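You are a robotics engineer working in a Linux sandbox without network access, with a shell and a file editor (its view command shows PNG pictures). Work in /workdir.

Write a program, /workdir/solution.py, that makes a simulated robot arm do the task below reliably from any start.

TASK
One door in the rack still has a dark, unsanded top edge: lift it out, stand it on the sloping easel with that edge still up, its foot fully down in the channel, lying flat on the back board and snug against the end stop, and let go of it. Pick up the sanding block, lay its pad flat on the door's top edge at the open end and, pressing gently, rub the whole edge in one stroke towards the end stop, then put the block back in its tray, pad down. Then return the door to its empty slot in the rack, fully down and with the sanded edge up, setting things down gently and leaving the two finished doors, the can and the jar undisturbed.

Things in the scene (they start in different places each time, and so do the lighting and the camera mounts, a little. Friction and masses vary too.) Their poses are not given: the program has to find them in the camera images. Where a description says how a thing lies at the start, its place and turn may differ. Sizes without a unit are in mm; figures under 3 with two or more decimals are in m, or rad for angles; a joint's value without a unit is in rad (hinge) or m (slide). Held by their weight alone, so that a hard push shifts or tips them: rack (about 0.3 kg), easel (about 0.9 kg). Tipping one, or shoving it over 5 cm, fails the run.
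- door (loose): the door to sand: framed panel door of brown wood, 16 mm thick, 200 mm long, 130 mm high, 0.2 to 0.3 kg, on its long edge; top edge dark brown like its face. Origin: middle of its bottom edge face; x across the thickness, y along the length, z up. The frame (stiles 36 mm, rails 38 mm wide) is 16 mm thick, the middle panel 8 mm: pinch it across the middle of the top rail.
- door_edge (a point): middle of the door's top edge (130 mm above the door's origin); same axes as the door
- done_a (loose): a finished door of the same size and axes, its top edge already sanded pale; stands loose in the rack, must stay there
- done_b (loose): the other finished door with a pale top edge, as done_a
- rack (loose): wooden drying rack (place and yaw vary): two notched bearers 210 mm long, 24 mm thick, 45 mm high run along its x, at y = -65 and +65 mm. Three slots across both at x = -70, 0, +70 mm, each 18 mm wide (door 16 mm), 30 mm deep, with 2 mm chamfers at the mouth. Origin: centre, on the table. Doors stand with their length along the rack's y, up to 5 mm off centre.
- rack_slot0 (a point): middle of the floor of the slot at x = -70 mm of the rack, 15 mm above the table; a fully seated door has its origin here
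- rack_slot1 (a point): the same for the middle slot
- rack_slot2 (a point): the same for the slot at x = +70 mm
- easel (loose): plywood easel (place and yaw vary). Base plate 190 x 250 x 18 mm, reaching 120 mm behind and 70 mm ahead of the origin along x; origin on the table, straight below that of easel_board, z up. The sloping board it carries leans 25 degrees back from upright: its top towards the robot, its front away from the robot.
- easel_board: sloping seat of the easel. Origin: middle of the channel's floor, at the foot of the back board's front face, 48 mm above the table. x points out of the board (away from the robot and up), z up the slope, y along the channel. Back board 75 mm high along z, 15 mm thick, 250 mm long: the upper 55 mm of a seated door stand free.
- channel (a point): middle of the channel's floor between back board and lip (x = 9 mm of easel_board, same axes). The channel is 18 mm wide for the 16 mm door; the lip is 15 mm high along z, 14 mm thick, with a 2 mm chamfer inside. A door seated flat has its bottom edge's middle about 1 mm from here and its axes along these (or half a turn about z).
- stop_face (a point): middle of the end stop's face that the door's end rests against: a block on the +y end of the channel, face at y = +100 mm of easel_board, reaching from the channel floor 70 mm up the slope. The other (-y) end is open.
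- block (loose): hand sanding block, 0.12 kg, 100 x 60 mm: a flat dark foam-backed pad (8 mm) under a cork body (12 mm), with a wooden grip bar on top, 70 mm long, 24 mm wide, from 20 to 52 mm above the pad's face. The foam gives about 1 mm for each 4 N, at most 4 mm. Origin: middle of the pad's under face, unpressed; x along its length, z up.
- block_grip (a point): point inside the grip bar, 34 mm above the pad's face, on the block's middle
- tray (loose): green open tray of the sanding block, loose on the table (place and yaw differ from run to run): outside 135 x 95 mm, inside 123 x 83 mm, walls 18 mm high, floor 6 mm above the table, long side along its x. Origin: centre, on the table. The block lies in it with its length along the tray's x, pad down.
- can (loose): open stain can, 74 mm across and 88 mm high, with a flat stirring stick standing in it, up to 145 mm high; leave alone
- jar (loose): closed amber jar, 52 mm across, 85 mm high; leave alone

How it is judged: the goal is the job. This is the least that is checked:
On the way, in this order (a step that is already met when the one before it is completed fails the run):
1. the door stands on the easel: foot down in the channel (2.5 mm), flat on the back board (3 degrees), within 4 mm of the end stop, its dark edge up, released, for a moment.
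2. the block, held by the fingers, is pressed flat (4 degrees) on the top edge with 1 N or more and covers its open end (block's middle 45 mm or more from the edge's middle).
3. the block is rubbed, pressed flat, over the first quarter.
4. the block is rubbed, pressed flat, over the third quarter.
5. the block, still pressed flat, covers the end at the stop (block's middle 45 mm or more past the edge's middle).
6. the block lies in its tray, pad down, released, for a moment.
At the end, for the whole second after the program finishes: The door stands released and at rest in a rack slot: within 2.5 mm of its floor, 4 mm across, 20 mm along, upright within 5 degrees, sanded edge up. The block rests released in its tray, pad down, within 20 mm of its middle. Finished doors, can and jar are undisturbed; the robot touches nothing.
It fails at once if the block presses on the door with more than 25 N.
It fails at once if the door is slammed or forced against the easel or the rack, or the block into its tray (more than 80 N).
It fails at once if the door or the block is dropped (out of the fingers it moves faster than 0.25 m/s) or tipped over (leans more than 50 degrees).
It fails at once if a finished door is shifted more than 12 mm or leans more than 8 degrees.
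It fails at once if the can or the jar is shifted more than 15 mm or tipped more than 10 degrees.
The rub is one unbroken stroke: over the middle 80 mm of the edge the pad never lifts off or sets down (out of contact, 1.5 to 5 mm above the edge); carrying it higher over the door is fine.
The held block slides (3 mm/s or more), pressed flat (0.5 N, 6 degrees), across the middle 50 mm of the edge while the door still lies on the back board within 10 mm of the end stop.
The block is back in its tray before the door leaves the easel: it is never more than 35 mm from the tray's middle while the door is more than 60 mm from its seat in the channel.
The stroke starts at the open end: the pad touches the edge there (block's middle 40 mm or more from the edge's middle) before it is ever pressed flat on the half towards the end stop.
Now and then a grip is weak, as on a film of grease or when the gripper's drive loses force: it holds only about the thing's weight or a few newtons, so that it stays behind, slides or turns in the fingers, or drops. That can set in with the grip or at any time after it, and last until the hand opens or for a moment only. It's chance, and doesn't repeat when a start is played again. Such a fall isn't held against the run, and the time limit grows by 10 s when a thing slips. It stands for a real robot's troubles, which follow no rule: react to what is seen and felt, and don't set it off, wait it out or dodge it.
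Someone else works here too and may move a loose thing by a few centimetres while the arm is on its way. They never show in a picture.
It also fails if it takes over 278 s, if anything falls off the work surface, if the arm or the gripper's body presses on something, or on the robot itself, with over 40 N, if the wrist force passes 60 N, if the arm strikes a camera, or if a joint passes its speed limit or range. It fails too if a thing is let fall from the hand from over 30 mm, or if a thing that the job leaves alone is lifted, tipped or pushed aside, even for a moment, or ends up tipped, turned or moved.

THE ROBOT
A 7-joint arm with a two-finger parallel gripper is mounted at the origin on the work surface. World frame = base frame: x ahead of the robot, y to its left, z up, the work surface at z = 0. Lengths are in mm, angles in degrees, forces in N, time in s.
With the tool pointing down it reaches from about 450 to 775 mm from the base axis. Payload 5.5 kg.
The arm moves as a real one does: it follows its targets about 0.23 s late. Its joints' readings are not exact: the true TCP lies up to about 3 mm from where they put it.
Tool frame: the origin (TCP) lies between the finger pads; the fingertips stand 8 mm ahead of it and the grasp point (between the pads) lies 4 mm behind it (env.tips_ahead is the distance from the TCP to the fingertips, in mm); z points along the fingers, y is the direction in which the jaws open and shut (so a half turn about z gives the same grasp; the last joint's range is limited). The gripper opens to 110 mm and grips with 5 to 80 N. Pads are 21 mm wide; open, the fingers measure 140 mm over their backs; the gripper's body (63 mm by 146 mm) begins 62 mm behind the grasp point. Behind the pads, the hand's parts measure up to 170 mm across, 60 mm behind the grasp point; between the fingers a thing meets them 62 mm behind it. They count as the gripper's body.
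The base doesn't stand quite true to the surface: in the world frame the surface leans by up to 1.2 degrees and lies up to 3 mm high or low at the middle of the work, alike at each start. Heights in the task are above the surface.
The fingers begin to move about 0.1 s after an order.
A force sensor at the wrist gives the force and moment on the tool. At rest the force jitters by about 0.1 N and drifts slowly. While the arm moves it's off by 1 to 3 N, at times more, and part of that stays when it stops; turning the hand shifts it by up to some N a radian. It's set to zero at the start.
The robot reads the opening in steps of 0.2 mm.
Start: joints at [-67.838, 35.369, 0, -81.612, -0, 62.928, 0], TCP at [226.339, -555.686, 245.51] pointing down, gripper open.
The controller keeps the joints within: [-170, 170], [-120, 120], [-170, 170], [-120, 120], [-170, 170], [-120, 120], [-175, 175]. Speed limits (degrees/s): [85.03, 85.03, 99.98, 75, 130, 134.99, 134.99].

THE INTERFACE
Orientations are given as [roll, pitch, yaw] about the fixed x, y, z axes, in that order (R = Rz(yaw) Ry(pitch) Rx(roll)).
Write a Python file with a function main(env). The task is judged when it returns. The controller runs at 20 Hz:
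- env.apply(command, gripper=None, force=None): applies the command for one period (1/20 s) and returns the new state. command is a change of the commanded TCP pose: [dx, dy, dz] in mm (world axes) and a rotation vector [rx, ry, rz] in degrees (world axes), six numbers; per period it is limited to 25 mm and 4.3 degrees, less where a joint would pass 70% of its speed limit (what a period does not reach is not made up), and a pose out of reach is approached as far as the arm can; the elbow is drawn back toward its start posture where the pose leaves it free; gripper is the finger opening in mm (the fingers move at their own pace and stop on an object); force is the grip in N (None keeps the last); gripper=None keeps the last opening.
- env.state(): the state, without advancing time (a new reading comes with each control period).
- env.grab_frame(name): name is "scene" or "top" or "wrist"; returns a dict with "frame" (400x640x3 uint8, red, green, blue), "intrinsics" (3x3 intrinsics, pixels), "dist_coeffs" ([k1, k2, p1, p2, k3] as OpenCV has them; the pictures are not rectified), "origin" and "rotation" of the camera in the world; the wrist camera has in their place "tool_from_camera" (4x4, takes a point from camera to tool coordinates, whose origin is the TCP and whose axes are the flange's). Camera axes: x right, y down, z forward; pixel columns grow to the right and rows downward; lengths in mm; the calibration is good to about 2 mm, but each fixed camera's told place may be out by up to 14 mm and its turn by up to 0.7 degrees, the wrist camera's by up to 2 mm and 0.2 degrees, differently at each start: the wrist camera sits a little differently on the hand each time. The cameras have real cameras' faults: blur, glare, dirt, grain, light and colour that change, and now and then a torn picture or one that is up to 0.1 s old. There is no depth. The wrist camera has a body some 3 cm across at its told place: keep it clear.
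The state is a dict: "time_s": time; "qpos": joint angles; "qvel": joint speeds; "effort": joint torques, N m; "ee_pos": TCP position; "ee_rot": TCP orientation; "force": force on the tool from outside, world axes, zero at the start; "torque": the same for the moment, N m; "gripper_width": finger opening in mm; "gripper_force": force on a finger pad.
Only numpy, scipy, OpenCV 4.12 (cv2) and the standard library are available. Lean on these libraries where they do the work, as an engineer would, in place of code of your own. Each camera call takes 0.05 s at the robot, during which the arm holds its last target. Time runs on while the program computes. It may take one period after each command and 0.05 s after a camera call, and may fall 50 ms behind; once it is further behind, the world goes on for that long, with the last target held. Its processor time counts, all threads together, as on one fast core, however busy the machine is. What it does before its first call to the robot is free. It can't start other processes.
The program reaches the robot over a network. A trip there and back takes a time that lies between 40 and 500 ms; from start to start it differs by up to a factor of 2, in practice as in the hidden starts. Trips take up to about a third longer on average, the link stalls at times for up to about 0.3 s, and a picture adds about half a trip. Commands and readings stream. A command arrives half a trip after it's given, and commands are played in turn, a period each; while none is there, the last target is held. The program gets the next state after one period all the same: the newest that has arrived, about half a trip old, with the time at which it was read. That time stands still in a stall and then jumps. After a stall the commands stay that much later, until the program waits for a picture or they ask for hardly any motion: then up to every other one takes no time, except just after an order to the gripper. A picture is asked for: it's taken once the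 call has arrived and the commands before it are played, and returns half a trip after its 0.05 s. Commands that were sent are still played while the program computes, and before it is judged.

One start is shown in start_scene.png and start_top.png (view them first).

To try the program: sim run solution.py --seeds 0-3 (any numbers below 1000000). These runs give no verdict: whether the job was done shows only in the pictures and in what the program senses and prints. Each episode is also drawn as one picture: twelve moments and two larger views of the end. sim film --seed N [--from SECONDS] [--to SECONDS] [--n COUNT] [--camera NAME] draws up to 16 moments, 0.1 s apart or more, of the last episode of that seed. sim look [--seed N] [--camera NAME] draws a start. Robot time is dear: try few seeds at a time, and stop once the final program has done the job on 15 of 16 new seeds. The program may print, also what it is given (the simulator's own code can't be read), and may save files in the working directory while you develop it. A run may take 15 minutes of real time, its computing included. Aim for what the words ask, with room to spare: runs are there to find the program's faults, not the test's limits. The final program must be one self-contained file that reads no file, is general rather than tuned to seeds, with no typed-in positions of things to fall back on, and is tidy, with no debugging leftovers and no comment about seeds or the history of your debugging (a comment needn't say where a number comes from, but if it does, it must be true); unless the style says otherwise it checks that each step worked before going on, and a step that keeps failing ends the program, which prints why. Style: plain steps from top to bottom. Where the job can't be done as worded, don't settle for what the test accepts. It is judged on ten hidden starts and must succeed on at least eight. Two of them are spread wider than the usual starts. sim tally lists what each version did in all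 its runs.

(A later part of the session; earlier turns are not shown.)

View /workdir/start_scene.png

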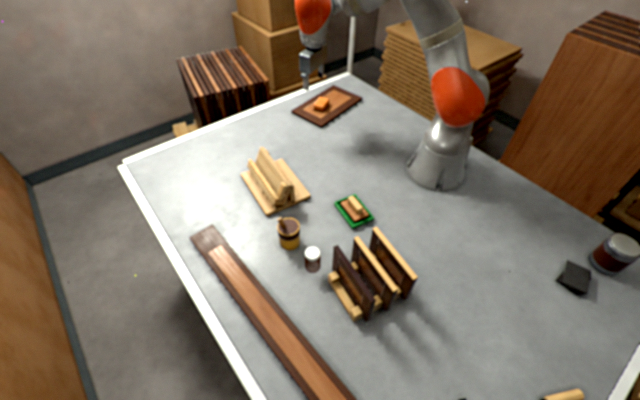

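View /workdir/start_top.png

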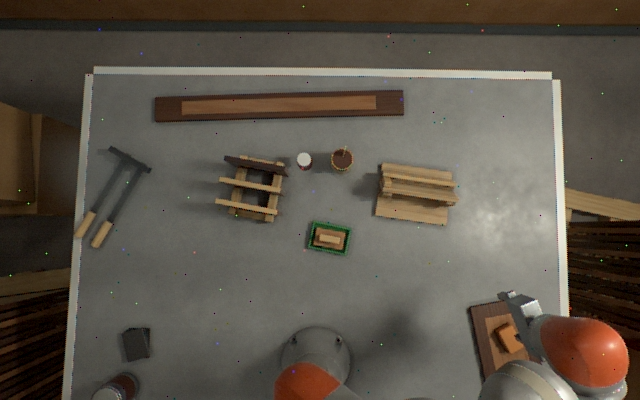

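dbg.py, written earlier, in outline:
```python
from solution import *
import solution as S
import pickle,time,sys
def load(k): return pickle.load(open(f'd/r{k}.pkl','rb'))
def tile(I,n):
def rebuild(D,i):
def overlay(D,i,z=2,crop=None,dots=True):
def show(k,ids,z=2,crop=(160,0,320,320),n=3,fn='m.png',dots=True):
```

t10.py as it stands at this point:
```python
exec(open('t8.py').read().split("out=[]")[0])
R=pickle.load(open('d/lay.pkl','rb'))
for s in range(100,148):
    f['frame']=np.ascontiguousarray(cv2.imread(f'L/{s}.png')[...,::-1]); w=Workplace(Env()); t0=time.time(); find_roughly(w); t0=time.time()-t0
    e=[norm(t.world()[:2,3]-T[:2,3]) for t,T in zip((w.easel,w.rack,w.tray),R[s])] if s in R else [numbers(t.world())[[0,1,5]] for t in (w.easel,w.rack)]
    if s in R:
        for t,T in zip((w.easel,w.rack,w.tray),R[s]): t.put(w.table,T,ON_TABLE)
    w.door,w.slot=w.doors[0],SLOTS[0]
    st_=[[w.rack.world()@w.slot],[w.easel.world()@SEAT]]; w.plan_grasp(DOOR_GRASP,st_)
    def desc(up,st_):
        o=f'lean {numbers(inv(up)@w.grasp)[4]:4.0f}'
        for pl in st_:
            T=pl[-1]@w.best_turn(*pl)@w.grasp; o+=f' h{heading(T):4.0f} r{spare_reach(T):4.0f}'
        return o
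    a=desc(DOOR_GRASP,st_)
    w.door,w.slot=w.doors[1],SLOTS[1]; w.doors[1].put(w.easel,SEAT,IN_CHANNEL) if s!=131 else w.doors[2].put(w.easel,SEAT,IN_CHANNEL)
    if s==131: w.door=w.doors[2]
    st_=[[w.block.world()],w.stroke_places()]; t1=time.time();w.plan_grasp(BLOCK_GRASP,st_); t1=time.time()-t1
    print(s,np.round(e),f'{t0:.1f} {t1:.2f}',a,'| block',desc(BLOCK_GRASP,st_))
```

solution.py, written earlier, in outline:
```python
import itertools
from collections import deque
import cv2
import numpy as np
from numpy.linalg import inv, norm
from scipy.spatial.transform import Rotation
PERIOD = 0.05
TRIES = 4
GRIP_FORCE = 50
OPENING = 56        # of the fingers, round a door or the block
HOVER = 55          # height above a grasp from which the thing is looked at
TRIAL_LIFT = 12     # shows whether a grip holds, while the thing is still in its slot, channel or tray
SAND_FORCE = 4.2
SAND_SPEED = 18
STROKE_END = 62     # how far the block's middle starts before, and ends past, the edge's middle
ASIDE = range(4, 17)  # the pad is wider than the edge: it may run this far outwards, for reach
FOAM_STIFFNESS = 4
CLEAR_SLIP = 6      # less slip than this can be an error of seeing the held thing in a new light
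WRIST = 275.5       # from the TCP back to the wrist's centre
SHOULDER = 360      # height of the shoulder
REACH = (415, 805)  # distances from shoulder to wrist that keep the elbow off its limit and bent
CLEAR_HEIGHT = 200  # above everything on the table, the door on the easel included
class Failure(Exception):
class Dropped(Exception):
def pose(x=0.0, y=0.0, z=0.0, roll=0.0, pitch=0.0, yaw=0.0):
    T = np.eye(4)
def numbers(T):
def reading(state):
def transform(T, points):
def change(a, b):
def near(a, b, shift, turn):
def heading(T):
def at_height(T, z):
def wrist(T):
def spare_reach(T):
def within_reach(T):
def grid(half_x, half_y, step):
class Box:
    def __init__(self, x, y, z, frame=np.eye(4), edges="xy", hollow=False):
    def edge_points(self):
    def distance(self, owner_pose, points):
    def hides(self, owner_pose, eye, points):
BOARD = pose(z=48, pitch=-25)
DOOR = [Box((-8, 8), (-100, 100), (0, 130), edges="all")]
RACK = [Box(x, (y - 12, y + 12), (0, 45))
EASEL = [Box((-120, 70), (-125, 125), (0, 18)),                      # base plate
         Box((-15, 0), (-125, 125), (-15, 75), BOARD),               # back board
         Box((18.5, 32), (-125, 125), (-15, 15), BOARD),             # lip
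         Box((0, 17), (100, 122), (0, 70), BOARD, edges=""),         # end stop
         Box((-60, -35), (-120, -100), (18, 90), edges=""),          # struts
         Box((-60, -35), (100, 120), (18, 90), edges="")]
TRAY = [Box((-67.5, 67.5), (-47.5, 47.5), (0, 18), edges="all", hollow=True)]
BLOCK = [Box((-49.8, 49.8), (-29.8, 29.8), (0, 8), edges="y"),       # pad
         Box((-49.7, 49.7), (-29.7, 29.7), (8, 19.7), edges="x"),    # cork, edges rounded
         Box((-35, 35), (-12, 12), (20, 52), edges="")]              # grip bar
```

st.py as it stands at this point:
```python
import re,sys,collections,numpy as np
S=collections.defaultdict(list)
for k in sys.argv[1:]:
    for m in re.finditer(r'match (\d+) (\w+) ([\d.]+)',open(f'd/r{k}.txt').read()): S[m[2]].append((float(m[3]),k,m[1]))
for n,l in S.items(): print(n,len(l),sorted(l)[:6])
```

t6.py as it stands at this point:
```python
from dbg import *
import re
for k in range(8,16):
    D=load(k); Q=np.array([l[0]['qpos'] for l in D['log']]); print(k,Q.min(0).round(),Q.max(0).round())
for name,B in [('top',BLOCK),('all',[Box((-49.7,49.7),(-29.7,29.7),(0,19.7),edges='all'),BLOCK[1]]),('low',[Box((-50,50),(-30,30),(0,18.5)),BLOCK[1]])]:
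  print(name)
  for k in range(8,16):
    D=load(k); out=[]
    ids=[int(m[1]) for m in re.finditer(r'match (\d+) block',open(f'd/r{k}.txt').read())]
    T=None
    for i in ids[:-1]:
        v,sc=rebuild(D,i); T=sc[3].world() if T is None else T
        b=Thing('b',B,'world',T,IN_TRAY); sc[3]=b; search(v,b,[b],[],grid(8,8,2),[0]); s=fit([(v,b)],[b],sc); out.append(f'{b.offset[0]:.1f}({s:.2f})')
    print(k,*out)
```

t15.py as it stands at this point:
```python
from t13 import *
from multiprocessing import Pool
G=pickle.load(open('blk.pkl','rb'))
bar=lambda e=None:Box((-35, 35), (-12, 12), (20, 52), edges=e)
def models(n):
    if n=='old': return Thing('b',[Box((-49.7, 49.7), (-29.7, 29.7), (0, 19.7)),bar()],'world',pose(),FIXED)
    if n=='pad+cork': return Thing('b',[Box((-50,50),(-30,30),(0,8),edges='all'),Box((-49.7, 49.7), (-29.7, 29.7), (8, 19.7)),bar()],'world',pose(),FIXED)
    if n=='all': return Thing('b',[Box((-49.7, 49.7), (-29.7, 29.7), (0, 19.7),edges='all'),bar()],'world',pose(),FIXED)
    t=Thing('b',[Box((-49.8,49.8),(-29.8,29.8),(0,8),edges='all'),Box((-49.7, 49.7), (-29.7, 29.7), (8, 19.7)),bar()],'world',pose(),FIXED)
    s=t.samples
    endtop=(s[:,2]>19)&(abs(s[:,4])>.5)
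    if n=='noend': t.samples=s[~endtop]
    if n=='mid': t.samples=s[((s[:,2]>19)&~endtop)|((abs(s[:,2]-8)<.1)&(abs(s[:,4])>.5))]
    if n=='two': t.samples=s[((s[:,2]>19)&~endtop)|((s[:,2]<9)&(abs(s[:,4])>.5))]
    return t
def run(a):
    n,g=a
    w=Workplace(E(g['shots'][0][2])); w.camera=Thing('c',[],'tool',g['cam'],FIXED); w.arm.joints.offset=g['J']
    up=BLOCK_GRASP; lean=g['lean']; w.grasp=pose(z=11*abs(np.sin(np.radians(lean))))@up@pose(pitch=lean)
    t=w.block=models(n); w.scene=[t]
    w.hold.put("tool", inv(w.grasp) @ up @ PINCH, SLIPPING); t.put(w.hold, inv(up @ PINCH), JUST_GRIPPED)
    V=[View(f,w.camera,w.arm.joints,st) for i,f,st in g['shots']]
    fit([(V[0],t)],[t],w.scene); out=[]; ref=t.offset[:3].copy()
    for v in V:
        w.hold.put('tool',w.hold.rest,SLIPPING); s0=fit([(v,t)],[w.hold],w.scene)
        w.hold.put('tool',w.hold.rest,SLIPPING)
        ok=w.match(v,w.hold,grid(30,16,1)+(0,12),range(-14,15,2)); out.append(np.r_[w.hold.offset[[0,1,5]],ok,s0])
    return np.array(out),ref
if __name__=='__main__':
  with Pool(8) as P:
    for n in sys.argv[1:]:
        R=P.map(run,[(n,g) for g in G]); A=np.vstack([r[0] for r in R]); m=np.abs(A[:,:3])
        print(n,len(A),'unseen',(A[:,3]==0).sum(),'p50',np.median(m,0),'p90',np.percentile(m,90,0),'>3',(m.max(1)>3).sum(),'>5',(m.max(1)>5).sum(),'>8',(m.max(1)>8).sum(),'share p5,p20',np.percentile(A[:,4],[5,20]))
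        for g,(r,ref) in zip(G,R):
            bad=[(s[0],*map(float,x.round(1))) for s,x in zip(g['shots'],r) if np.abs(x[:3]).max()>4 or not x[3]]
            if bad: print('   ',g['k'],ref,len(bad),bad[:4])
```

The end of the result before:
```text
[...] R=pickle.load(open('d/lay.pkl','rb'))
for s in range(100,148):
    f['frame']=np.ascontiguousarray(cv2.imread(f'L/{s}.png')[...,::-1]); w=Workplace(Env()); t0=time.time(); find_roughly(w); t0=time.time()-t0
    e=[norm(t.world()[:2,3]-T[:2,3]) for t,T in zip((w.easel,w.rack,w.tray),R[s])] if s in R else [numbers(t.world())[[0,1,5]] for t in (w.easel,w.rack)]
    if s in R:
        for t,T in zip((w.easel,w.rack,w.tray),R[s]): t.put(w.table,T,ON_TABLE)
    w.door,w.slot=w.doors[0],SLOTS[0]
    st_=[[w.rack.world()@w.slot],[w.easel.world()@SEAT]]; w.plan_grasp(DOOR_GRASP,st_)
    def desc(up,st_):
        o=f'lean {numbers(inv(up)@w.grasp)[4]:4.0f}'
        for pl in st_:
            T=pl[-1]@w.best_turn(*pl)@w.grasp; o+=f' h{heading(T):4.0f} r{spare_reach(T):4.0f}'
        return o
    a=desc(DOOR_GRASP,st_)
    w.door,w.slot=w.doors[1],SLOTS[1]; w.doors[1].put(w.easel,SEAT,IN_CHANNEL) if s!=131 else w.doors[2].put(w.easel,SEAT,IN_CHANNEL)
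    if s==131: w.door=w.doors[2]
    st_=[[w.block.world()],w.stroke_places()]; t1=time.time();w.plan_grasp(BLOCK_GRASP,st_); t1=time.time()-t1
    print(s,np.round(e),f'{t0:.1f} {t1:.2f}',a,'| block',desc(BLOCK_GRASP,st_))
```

```bash
cd /workdir && sed -i '594d' solution.py && cat > t16.py <<'E'
from dbg import *
import re
sh=[]; f0=S.fit
def ff(*a,**k): sh.append(f0(*a,**k)); return sh[-1]
S.fit=ff
for k in range(3,23):
  D=load(k); txt=open(f'd/r{k}.txt').read(); o=[]
  for m in re.finditer(r'match (\d+) block',txt):
    i=int(m[1]); v,sc=rebuild(D,i)
    if v.state['gripper_width']<40 or v.tool[2,3]<70: continue
    w=Workplace(type('E',(),{'state':lambda s:D['shots'][0][2]})())
    for t,s in zip(w.scene[:3],sc): t.put(w.table,s.world(),ON_TABLE)
    w.scene=w.scene[:4]; w.match(v,w.tray,grid(30,30,3),range(-15,16,3))
    sh.clear(); ok=w.match(v,w.block,grid(10,10,2),range(-18,19,3))
    e=numbers(inv(sc[3].world())@w.block.world())[[0,1,5]]
    o.append(f'{i}:{"" if ok else "FAIL"}{max(sh):.2f}{e.round(1)}')
  print(k,*o)
E
python t16.py; python t10.py | cut -c1-60 | awk '{print}' | head -50
```

```text
3 14:1.00[-1.6  0.   0. ] 15:1.00[-1.4  0.   0. ] 23:1.00[-1.4  0.   0.1]
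4 14:1.00[-0.9  0.  -0. ] 15:0.83[-1.2 -0.   0.1] 23:1.00[-1.5 -0.  -0. ]
5 14:1.00[-1.3  0.  -0. ] 20:1.00[-1.4 -0.   0. ] 21:1.00[0.3 0.  0.2] 29:1.00[-1.2 -0.   0. ]
6 15:1.00[-1.4 -0.   0. ] 16:1.00[-1.5  0.   0. ] 24:1.00[-1.5 -0.   0. ]
7 20:1.00[-1.6 -0.  -0. ] 24:1.00[-1.5  0.  -0. ]
8 16:1.00[ 5.1 -0.  -0.1] 25:1.00[-1.4  0.  -0. ]
9 17:1.00[-1.6 -0.   0. ] 18:1.00[-1.6  0.   0. ] 27:1.00[-1.6  0.   0. ]
10 16:1.00[-0.5  0.  -0.1] 20:1.00[1.6 0.  0. ] 29:0.67[ 1.5 -0.  -0. ]
11 18:1.00[-1.6 -0.   0. ] 29:1.00[-1.4 -0.   0. ]
12 16:1.00[ 2.6 -0.   0.2] 17:1.00[2.2 0.  0.1] 27:1.00[-1.6  0.  -0. ]
13 16:1.00[-1.5 -0.   0. ] 26:1.00[-1.4 -0.   0.1]
14 17:0.92[ 2.2 -0.   0. ] 18:0.58[ 1.2  0.  -0. ] 31:0.83[ 2.3 -0.   0. ]
15 16:0.92[ 0.4 -0.   0. ] 17:1.00[ 0.9  0.  -0.1] 30:1.00[ 0.5 -0.  -0. ]
16 18:1.00[ 3.9 -0.  -0. ] 19:0.95[16.6 -0.  -0.3] 30:1.00[-16.2  -0.    0.1] 31:1.00[2.1 0.  0. ] 32:1.00[-16.   -0.    0.1] 33:1.00[ 2.8  0.  -0. ] 34:1.00[ 2.5 -0.  -0. ]
17 17:1.00[-3.8 -0.   0.1] 18:1.00[-4.5 -0.   0. ] 28:1.00[-0.2 -0.   0.1]
18 17:1.00[-0.8 -0.   0. ] 18:1.00[-0.9 -0.   0.2] 28:1.00[-4.6  0.   0. ]
19 17:1.00[ 5.9 -0.  -0. ] 18:0.97[-0.  0. -0.] 28:1.00[-0.  -0.  -0.1]
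20
21 20:0.95[ 2.7 12.8  1.3] 21:1.00[-1.6 -0.  -0. ] 31:1.00[-1.5 -0.  -0. ]
22 17:1.00[ 4.   0.  -0.1] 18:0.95[16.7 -0.1 -0.4]
[array([-175.7,   -0.6,  -89.1]), array([-175.8,   -1.8,  -8
100 [4. 2. 1.] 0.4 0.04 lean    0 h 261 r 140 h  90 r 142 | 
101 [ 2.  2. 10.] 0.3 0.04 lean    0 h 272 r  87 h  84 r  98
102 [4. 2. 2.] 0.3 0.04 lean    0 h 267 r  39 h  81 r  64 | 
103 [4. 2. 2.] 0.3 0.04 lean    0 h 280 r  80 h  78 r 102 | 
104 [5. 1. 2.] 0.3 0.04 lean    0 h 261 r  99 h  82 r  66 | 
105 [1. 2. 2.] 0.3 0.04 lean    0 h 270 r  48 h  91 r  23 | 
106 [3. 3. 1.] 0.3 0.04 lean    0 h 271 r  92 h  88 r  81 | 
107 [3. 4. 3.] 0.3 0.04 lean    0 h 275 r  33 h  79 r 117 | 
108 [4. 1. 1.] 0.3 0.04 lean    0 h 265 r  87 h  80 r 116 | 
109 [2. 1. 1.] 0.3 0.04 lean    0 h 265 r 178 h  78 r 109 | 
110 [3. 3. 1.] 0.3 0.04 lean    0 h 270 r 121 h  95 r 117 | 
111 [5. 3. 1.] 0.3 0.04 lean    0 h 275 r  37 h  93 r 100 | 
112 [3. 5. 3.] 0.3 0.04 lean    0 h 258 r 189 h  95 r 127 | 
113 [1. 5. 3.] 0.3 0.04 lean    0 h 273 r  72 h  97 r 139 | 
114 [4. 1. 3.] 0.3 0.04 lean    0 h 274 r  36 h  77 r  44 | 
115 [3. 5. 2.] 0.3 0.04 lean    0 h 279 r  86 h  99 r  42 | 
116 [6. 4. 5.] 0.3 0.04 lean    0 h 282 r  70 h  94 r 116 | 
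117 [1. 2. 2.] 0.3 0.04 lean    0 h 267 r  76 h  85 r  56 | 
118 [2. 2. 4.] 0.3 0.04 lean    0 h 266 r 112 h  99 r 146 | 
119 [2. 3. 4.] 0.3 0.04 lean    0 h 262 r 166 h  77 r 141 | 
120 [2. 2. 1.] 0.3 0.05 lean    8 h 275 r  28 h  82 r 112 | 
121 [3. 3. 1.] 0.4 0.04 lean    0 h 273 r  44 h  93 r  25 | 
122 [4. 1. 2.] 0.4 0.04 lean    0 h 265 r 125 h  92 r 148 | 
123 [[ 488. -232.   -6.]
 [ 616.  184.   -6.]] 0.3 0.05 lean   16 h 264 r 189 h  91 r
124 [3. 2. 2.] 0.4 0.05 lean    0 h 276 r  77 h  94 r  99 | 
125 [4. 2. 3.] 0.4 0.05 lean    0 h 264 r 147 h  78 r 114 | 
126 [5. 2. 5.] 0.9 0.04 lean    0 h 282 r  91 h  95 r 133 | 
127 [5. 3. 2.] 0.5 0.04 lean    8 h 279 r 173 h  90 r  26 | 
128 [5. 3. 3.] 0.4 0.05 lean    0 h 269 r 123 h  77 r 100 | 
129 [4. 4. 4.] 0.5 0.05 lean    0 h 281 r  37 h  86 r 115 | 
130 [2. 1. 3.] 0.4 0.04 lean    0 h 267 r  77 h  84 r  24 | 
131 [4. 7. 5.] 0.5 0.05 lean    0 h 261 r 146 h  78 r 157 | 
132 [5. 6. 3.] 0.5 0.05 lean    0 h 281 r 121 h  83 r 118 | 
133 [4. 3. 4.] 0.5 0.07 lean    0 h 273 r  39 h  83 r  94 | 
134 [1. 3. 2.] 0.6 0.07 lean   12 h 277 r  26 h  84 r  66 | 
135 [3. 5. 3.] 0.6 0.08 lean    0 h 282 r  74 h  93 r  66 | 
136 [2. 2. 2.] 0.5 0.04 lean    0 h 268 r 135 h  84 r  50 | 
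137 [2. 2. 1.] 0.4 0.05 lean    0 h 274 r 158 h  84 r 142 | 
138 [5. 5. 1.] 0.4 0.04 lean    0 h 281 r 168 h  98 r 174 | 
139 [5. 2. 2.] 0.4 0.05 lean    4 h 260 r 140 h  79 r  24 | 
140 [2. 6. 2.] 0.4 0.04 lean    0 h 264 r 183 h  80 r  71 | 
141 [4. 4. 2.] 0.4 0.06 lean    0 h 263 r  99 h  80 r  59 | 
142 [5. 3. 5.] 0.5 0.06 lean   12 h 282 r  46 h  87 r  25 | 
143 [2. 5. 8.] 0.4 0.05 lean    0 h 275 r  43 h  89 r 143 | 
144 [4. 5. 1.] 0.5 0.05 lean    0 h 262 r 160 h  80 r 115 | 
145 [7. 2. 1.] 0.4 0.05 lean   12 h 264 r  35 h  88 r  83 | 
146 [5. 3. 8.] 0.4 0.05 lean    0 h 267 r 153 h  92 r  26 | 
147 [4. 5. 1.] 0.4 0.05 lean    0 h 272 r 136 h 100 r  59 |
```

```bash
cd /workdir && python -c "
from dbg import *
I=[]
for k,i in [(22,17),(22,18),(16,30),(16,32),(17,17),(21,20),(8,16),(14,18)]:
    I.append(overlay(load(k),i,3,(240,100,160,200)))
cv2.imwrite('m.png',tile(I,4))"
```

View /workdir/m.png

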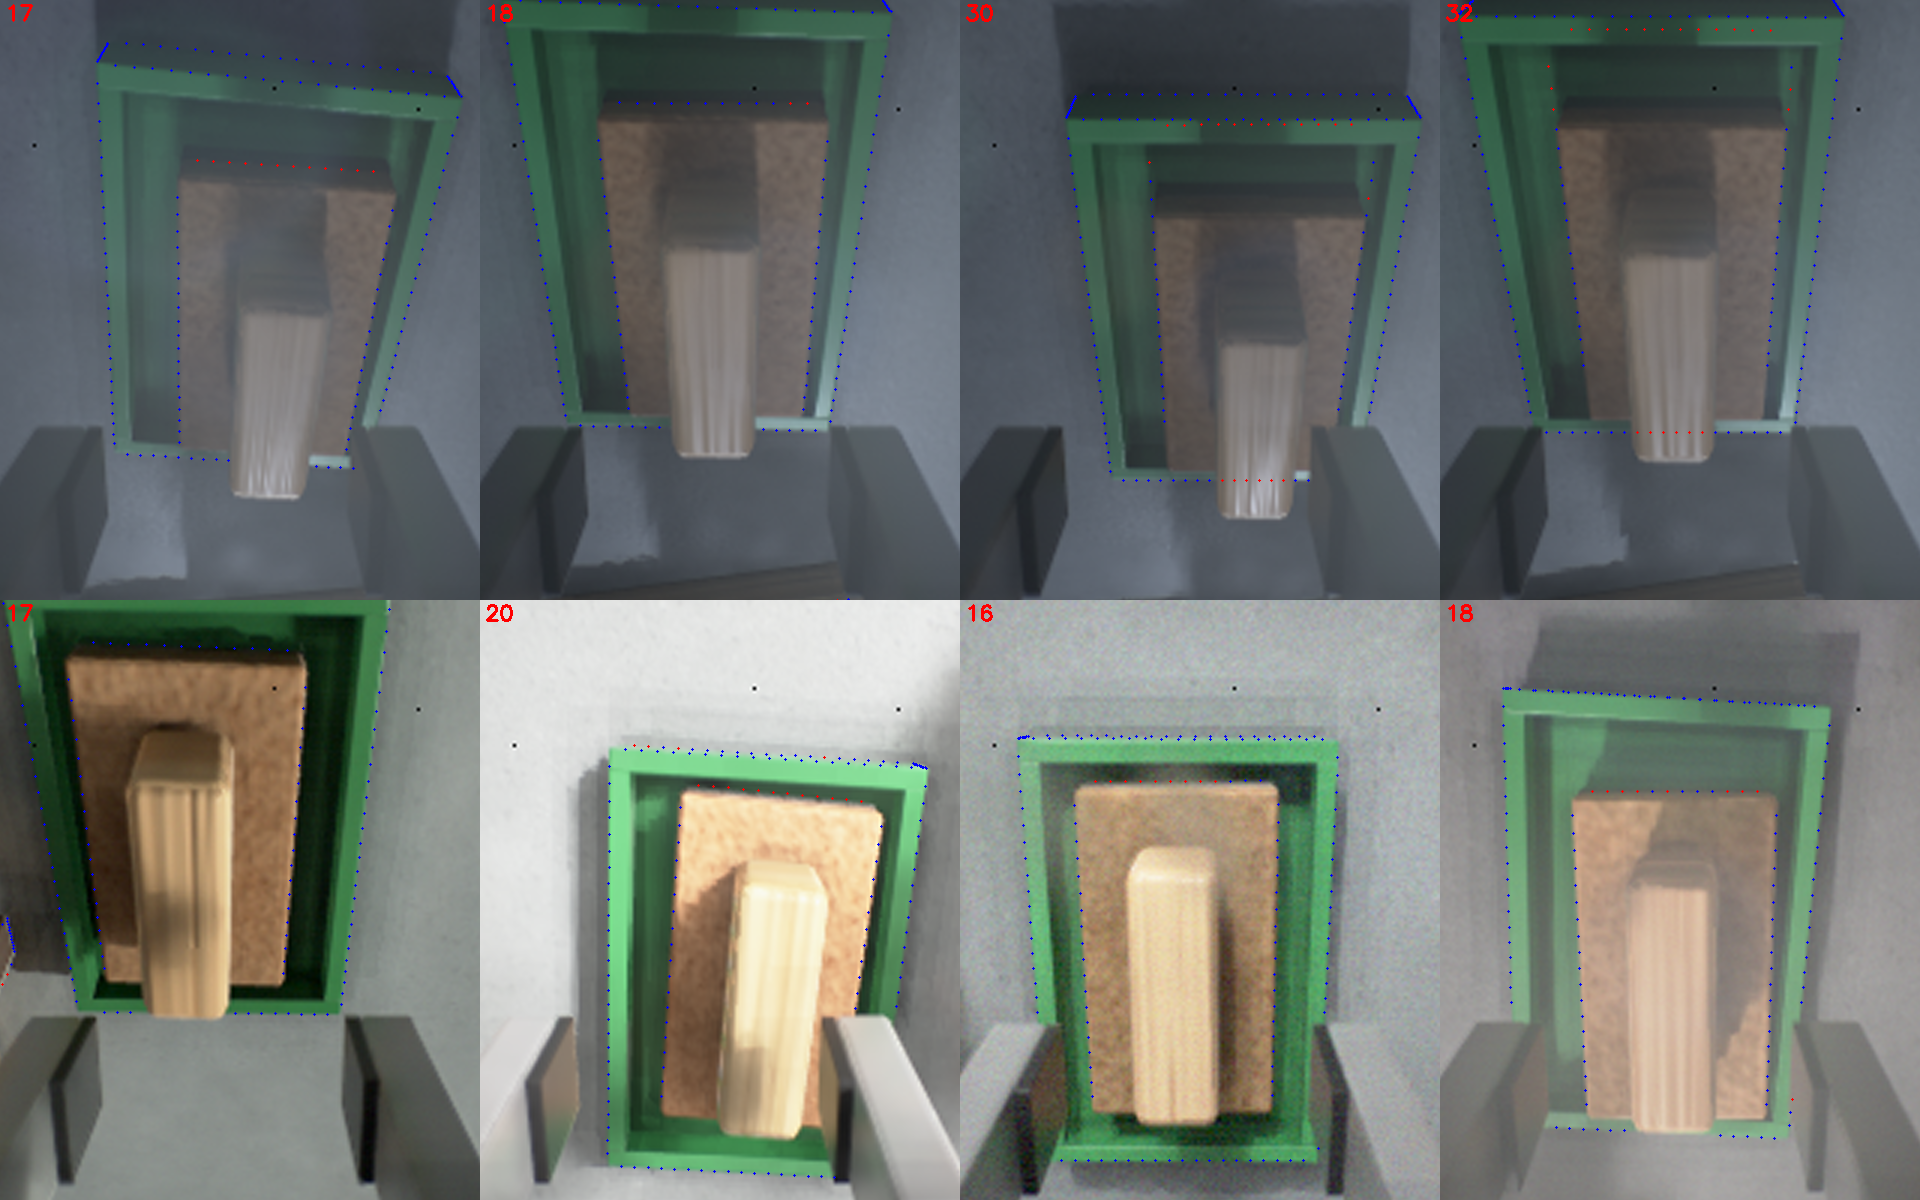

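```bash
cd /workdir && cat > var.py <<'E'
from solution import *
def boxes(n):
    p,c,b=n.split(',')
    return [Box((-49.8, 49.8), (-29.8, 29.8), (0, 8), edges=p),Box((-49.7, 49.7), (-29.7, 29.7), (8, 19.7), edges=c),Box((-34.2, 34.2), (-11.5, 11.5), (20, 51), edges=b)]
E
sed -i 's/^def models(n):/import var\ndef models(n):\n    if "," in n: return Thing("b",var.boxes(n),"world",pose(),FIXED)/; s/if bad: print.*/pass/' t15.py
python t15.py y,x, y,xy, y,xy,xy y,x,xy y,x,x y,x,y
sed -i 's/^for k in range(3,23):/import var\nS.BLOCK[:]=var.boxes(sys.argv[1])\nfor k in range(3,23):/' t16.py
for v in ,xy, ,xy,xy y,x,xy y,xy,xy; do python t16.py $v > o$v.txt & done; wait; for v in ,xy, ,xy,xy y,x,xy y,xy,xy; do echo $v; cat o$v.txt; rm o$v.txt; done
```

```text
y,x, 189 unseen 0 p50 [0.25 0.41 0.29] p90 [1.36 2.4  0.9 ] >3 10 >5 5 >8 0 share p5,p20 [0.92 1.  ]
y,xy, 189 unseen 0 p50 [1.81 2.97 8.36] p90 [6.8  4.67 9.71] >3 162 >5 134 >8 115 share p5,p20 [0.62 0.79]
y,xy,xy 189 unseen 0 p50 [0.6  0.98 2.42] p90 [4.14 3.21 9.62] >3 68 >5 52 >8 33 share p5,p20 [0.58 0.69]
y,x,xy 189 unseen 0 p50 [0.52 0.67 1.37] p90 [2.02 1.7  3.  ] >3 30 >5 5 >8 0 share p5,p20 [0.71 0.88]
y,x,x 189 unseen 0 p50 [0.36 0.34 0.65] p90 [1.24 1.54 2.01] >3 12 >5 5 >8 0 share p5,p20 [0.86 0.94]
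y,x,y 189 unseen 1 p50 [0.62 0.91 1.44] p90 [1.85 2.14 3.09] >3 40 >5 7 >8 2 share p5,p20 [0.68 0.88]
,xy,
3 14:0.67[-0.  0. -0.] 15:0.67[-0.  0. -0.] 23:0.72[-0.  0.  0.]
4 14:1.00[-0. -0. -0.] 15:0.78[-0.8 -0.   0.1] 23:1.00[-0. -0.  0.]
5 14:0.67[ 0.  0. -0.] 20:0.72[ 0.  0. -0.] 21:0.67[1.8 0.  0.1] 29:0.67[-0. -0.  0.]
6 15:1.00[-0.  0. -0.] 16:1.00[ 0.  0. -0.] 24:1.00[ 0.  0. -0.]
7 20:0.67[ 0. -0. -0.] 24:0.67[ 0. -0.  0.]
8 16:0.89[-0.  0. -0.] 25:0.83[-0.1 -0.   0. ]
9 17:0.67[ 0.  0. -0.] 18:0.67[0. 0. 0.] 27:0.67[-0.  0. -0.]
10 16:0.78[ 0.  0. -0.] 20:0.83[-1.9  0.  -0. ] 29:0.83[0. 0. 0.]
11 18:0.67[-0. -0. -0.] 29:0.67[ 0.  0. -0.]
12 16:1.00[-0.  0.  0.] 17:0.83[-0.  0. -0.] 27:0.94[-0.4  0.  -0.1]
13 16:0.67[ 0.  0. -0.] 26:0.67[-0.  0.  0.]
14 17:1.00[ 0. -0.  0.] 18:0.94[ 0.2 -0.  -0. ] 31:0.94[-0. -0.  0.]
15 16:0.78[-0.1  0.  -0. ] 17:0.72[ 0. -0.  0.] 30:0.72[-0.  0.  0.]
16 18:0.89[-0.1 -0.   0. ] 19:0.94[-0.1  0.   0. ] 30:0.94[-20.5  -0.    0. ] 31:0.78[-0.1  0.  -0. ] 32:0.67[-18.1  -0.    0.1] 33:0.72[ 0.2 -0.  -0. ] 34:0.83[ 0.6  0.  -0. ]
17 17:1.00[-0. -0.  0.] 18:1.00[-0. -0.  0.] 28:0.94[-0. -0.  0.]
18 17:1.00[-0. -0. -0.] 18:1.00[-0. -0.  0.] 28:1.00[-0.1 -0.   0. ]
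19 17:1.00[-0. -0. -0.] 18:1.00[ 0. -0.  0.] 28:0.83[0.1 0.  0. ]
20
21 20:0.71[-0. -0.  0.] 21:0.67[-0. -0.  0.] 31:0.67[ 0.  0. -0.]
22 17:0.89[ 0. -0. -0.] 18:0.83[ 0.5  0.  -0. ]
,xy,xy
3 14:0.83[-1.3 -0.2 -0.3] 15:0.97[-1.  -0.1 -0. ] 23:0.98[-1.7 -0.1 -0.1]
4 14:0.70[-0.5  0.  -0.1] 15:0.64[-0.7 -0.2 -0.4] 23:0.71[ 0.1 -0.  -0.1]
5 14:0.93[-1.  -0.2 -0. ] 20:0.74[-1.5 -0.2  0.1] 21:0.91[ 0.  -0.3  0.1] 29:0.92[-0.6 -0.2  0.1]
6 15:0.84[-0.3 -0.1  0. ] 16:0.84[-0.2 -0.1  0.2] 24:0.84[-0.6 -0.1  0. ]
7 20:0.71[-1.5 -0.1 -0.2] 24:0.93[-1.  -0.1 -0.1]
8 16:0.79[-0.6 -0.  -0.1] 25:0.69[-1.3 -0.  -0. ]
9 17:0.74[-1.5 -0.1  0.1] 18:0.71[-1.5 -0.1 -0. ] 27:0.71[-1.6 -0.1 -0. ]
10 16:0.79[-0.2 -0.  -0. ] 20:0.74[-0.2 -0.  -0. ] 29:0.71[ 1.8 -0.  -0. ]
11 18:0.71[-1.5 -0.1 -0.2] 29:0.79[-1.5 -0.1 -0.2]
12 16:0.91[-0.3 -0.2 -0. ] 17:0.92[-0.5 -0.2  0.1] 27:0.89[-0.6 -0.3  0. ]
13 16:0.60[-1.5 -0.1  0.2] 26:0.62[-1.9 -0.1 -0.1]
14 17:0.76[-0.1 -0.   0. ] 18:0.74[-0.  0. -0.] 31:0.67[-0.1  0.  -0. ]
15 16:0.74[0.1 0.1 0.1] 17:0.76[ 0.5 -0.  -0. ] 30:0.88[ 0.3 -0.  -0.1]
16 18:0.67[ 0.8  0.  -0.1] 19:0.74[-0.  0.  0.] 30:0.78[-19.3   0.   -0.1] 31:0.57[-1.1 -0.  -0. ] 32:0.62[-18.5  -0.1   0. ] 33:0.71[-0.7 -0.  -0. ] 34:0.83[ 0.3 -0.  -0.1]
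17 17:1.00[ 0.3 -0.1  0.1] 18:1.00[ 0.3 -0.1  0. ] 28:0.98[ 0.5 -0.1  0.1]
18 17:0.98[ 0.2 -0.1 -0.1] 18:0.98[ 0.1 -0.1 -0.1] 28:1.00[ 0.2 -0.1 -0.1]
19 17:0.95[0.1 0.  0.1] 18:0.98[0.2 0.1 0.1] 28:0.86[0.2 0.  0. ]
20
21 20:0.71[-1.7 -0.1 -0.2] 21:0.71[-1.7 -0.1  0. ] 31:0.71[-2.4 -0.2 -0.2]
22 17:0.71[ 0.9  0.  -0.1] 18:0.60[ 0.8  0.  -0. ]
y,x,xy
3 14:0.98[-1.4 -0.1 -0.1] 15:0.98[-1.2 -0.1 -0. ] 23:0.98[-1.4 -0.1  0.1]
4 14:0.67[-0.7  0.  -0.1] 15:0.67[-0.9  0.   0. ] 23:0.97[-1.5 -0.  -0.1]
5 14:0.94[-1.2 -0.2 -0. ] 20:0.92[-1.5 -0.2  0.1] 21:0.91[ 0.4 -0.3  0.2] 29:0.92[-1.2 -0.2  0.1]
6 15:0.84[-1.  -0.1  0.1] 16:0.84[-1.1 -0.1  0.2] 24:0.84[-1.2 -0.1  0. ]
7 20:0.98[-1.6 -0.1 -0.2] 24:1.00[-1.3 -0.1 -0.1]
8 16:0.83[-0.9 -0.  -0. ] 25:0.89[-1.5 -0.  -0.1]
9 17:0.91[-1.6 -0.1  0.1] 18:0.91[-1.6 -0.1  0. ] 27:0.91[-1.6 -0.1  0. ]
10 16:0.97[-0.5 -0.  -0. ] 20:0.67[1.7 0.  0. ] 29:0.97[ 2. -0. -0.]
11 18:1.00[-1.5 -0.1 -0.1] 29:0.98[-1.4 -0.1 -0. ]
12 16:0.91[-0.9 -0.2 -0. ] 17:0.83[-1.3 -0.2  0. ] 27:0.89[-1.2 -0.3 -0. ]
13 16:0.67[-1.5 -0.1 -0. ] 26:0.72[-1.5 -0.1 -0.1]
14 17:0.58[ 1.8 -0.  -0. ] 18:0.56[ 0.3 -0.  -0.1] 31:0.92[1.6 0.  0. ]
15 16:0.89[0.3 0.  0.1] 17:0.92[ 0.8 -0.  -0.1] 30:0.98[ 0.5 -0.  -0.1]
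16 18:0.78[ 0.7  0.  -0.1] 19:0.67[ 0.6 -0.  -0. ] 30:0.67[-20.4  -0.   -0.1] 31:0.69[-1.5 -0.  -0. ] 32:0.67[-17.7   0.4   1.1] 33:0.67[-1.3 -0.  -0. ] 34:0.67[0.6 0.3 0.7]
17 17:0.97[ 0.5 -0.1  0.1] 18:0.98[ 1.  -0.1  0. ] 28:0.98[ 0.7 -0.1  0.1]
18 17:0.97[-0.  -0.1 -0.1] 18:0.94[-0.1 -0.1 -0. ] 28:0.67[ 0.6 -0.1 -0.1]
19 17:0.94[-0.   0.   0.1] 18:0.97[0.2 0.1 0.1] 28:0.92[ 0.1  0.1 -0.1]
20
21 20:0.88[-1.7 -0.1 -0.1] 21:1.00[-1.7 -0.1 -0.1] 31:0.94[-1.8 -0.2 -0.2]
22 17:0.81[ 0.9  0.  -0.1] 18:0.67[ 0.6  0.  -0. ]
y,xy,xy
3 14:0.81[-1.4 -0.1 -0.2] 15:0.78[-1.2 -0.1 -0. ] 23:0.98[-1.6 -0.1 -0. ]
4 14:0.77[-0.7  0.  -0.1] 15:0.65[-0.9  0.   0. ] 23:0.65[-0.1 -0.  -0.1]
5 14:0.87[-1.2 -0.2  0. ] 20:0.80[-1.4 -0.2  0.1] 21:0.91[ 0.1 -0.3  0.1] 29:0.83[-1.2 -0.2  0.1]
6 15:0.84[-0.6 -0.1  0. ] 16:0.84[-0.7 -0.1  0.2] 24:0.84[-1.  -0.1  0. ]
7 20:0.78[-1.6 -0.1 -0.2] 24:0.78[-1.2 -0.1 -0.1]
8 16:0.85[-0.8 -0.  -0.1] 25:0.78[-1.3 -0.  -0. ]
9 17:0.80[-1.6 -0.1  0.1] 18:0.78[-1.5 -0.1  0. ] 27:0.78[-1.6 -0.1 -0. ]
10 16:0.85[-0.4 -0.  -0.1] 20:0.69[-0.2 -0.  -0. ] 29:0.74[ 1.8 -0.  -0. ]
11 18:0.78[-1.5 -0.1 -0.1] 29:0.85[-1.4 -0.1 -0.1]
12 16:0.91[-0.7 -0.2 -0.1] 17:0.91[-1.  -0.2  0.1] 27:0.81[-1.3 -0.3 -0. ]
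13 16:0.67[-1.6 -0.1  0.1] 26:0.72[-1.6 -0.1 -0. ]
14 17:0.83[-0.1  0.   0. ] 18:0.70[ 0.1 -0.  -0. ] 31:0.67[0.5 0.  0. ]
15 16:0.81[0.2 0.1 0. ] 17:0.83[ 0.7  0.  -0.1] 30:0.91[ 0.4 -0.  -0.1]
16 18:0.78[ 0.4  0.  -0.1] 19:0.76[ 0.4  0.  -0. ] 30:0.75[-20.4  -0.   -0.1] 31:0.74[-1.5 -0.   0. ] 32:0.78[-18.9  -0.1   0. ] 33:0.69[-1.2 -0.   0. ] 34:0.72[0.8 0.  0.1]
17 17:1.00[ 0.1 -0.1  0.1] 18:0.98[ 0.2 -0.1  0. ] 28:0.78[ 0.1 -0.1  0.1]
18 17:0.98[ 0.  -0.1 -0.1] 18:0.94[-0.  -0.1 -0.1] 28:0.98[-0.  -0.1 -0.1]
19 17:0.95[-0.   0.   0.1] 18:0.96[0.1 0.1 0.1] 28:0.94[0.1 0.1 0. ]
20
21 20:0.78[-1.6 -0.2 -0.1] 21:0.76[-1.6 -0.1 -0. ] 31:0.76[-1.7 -0.2 -0.2]
22 17:0.80[ 0.4  0.  -0.1] 18:0.72[ 0.5  0.  -0. ]
```

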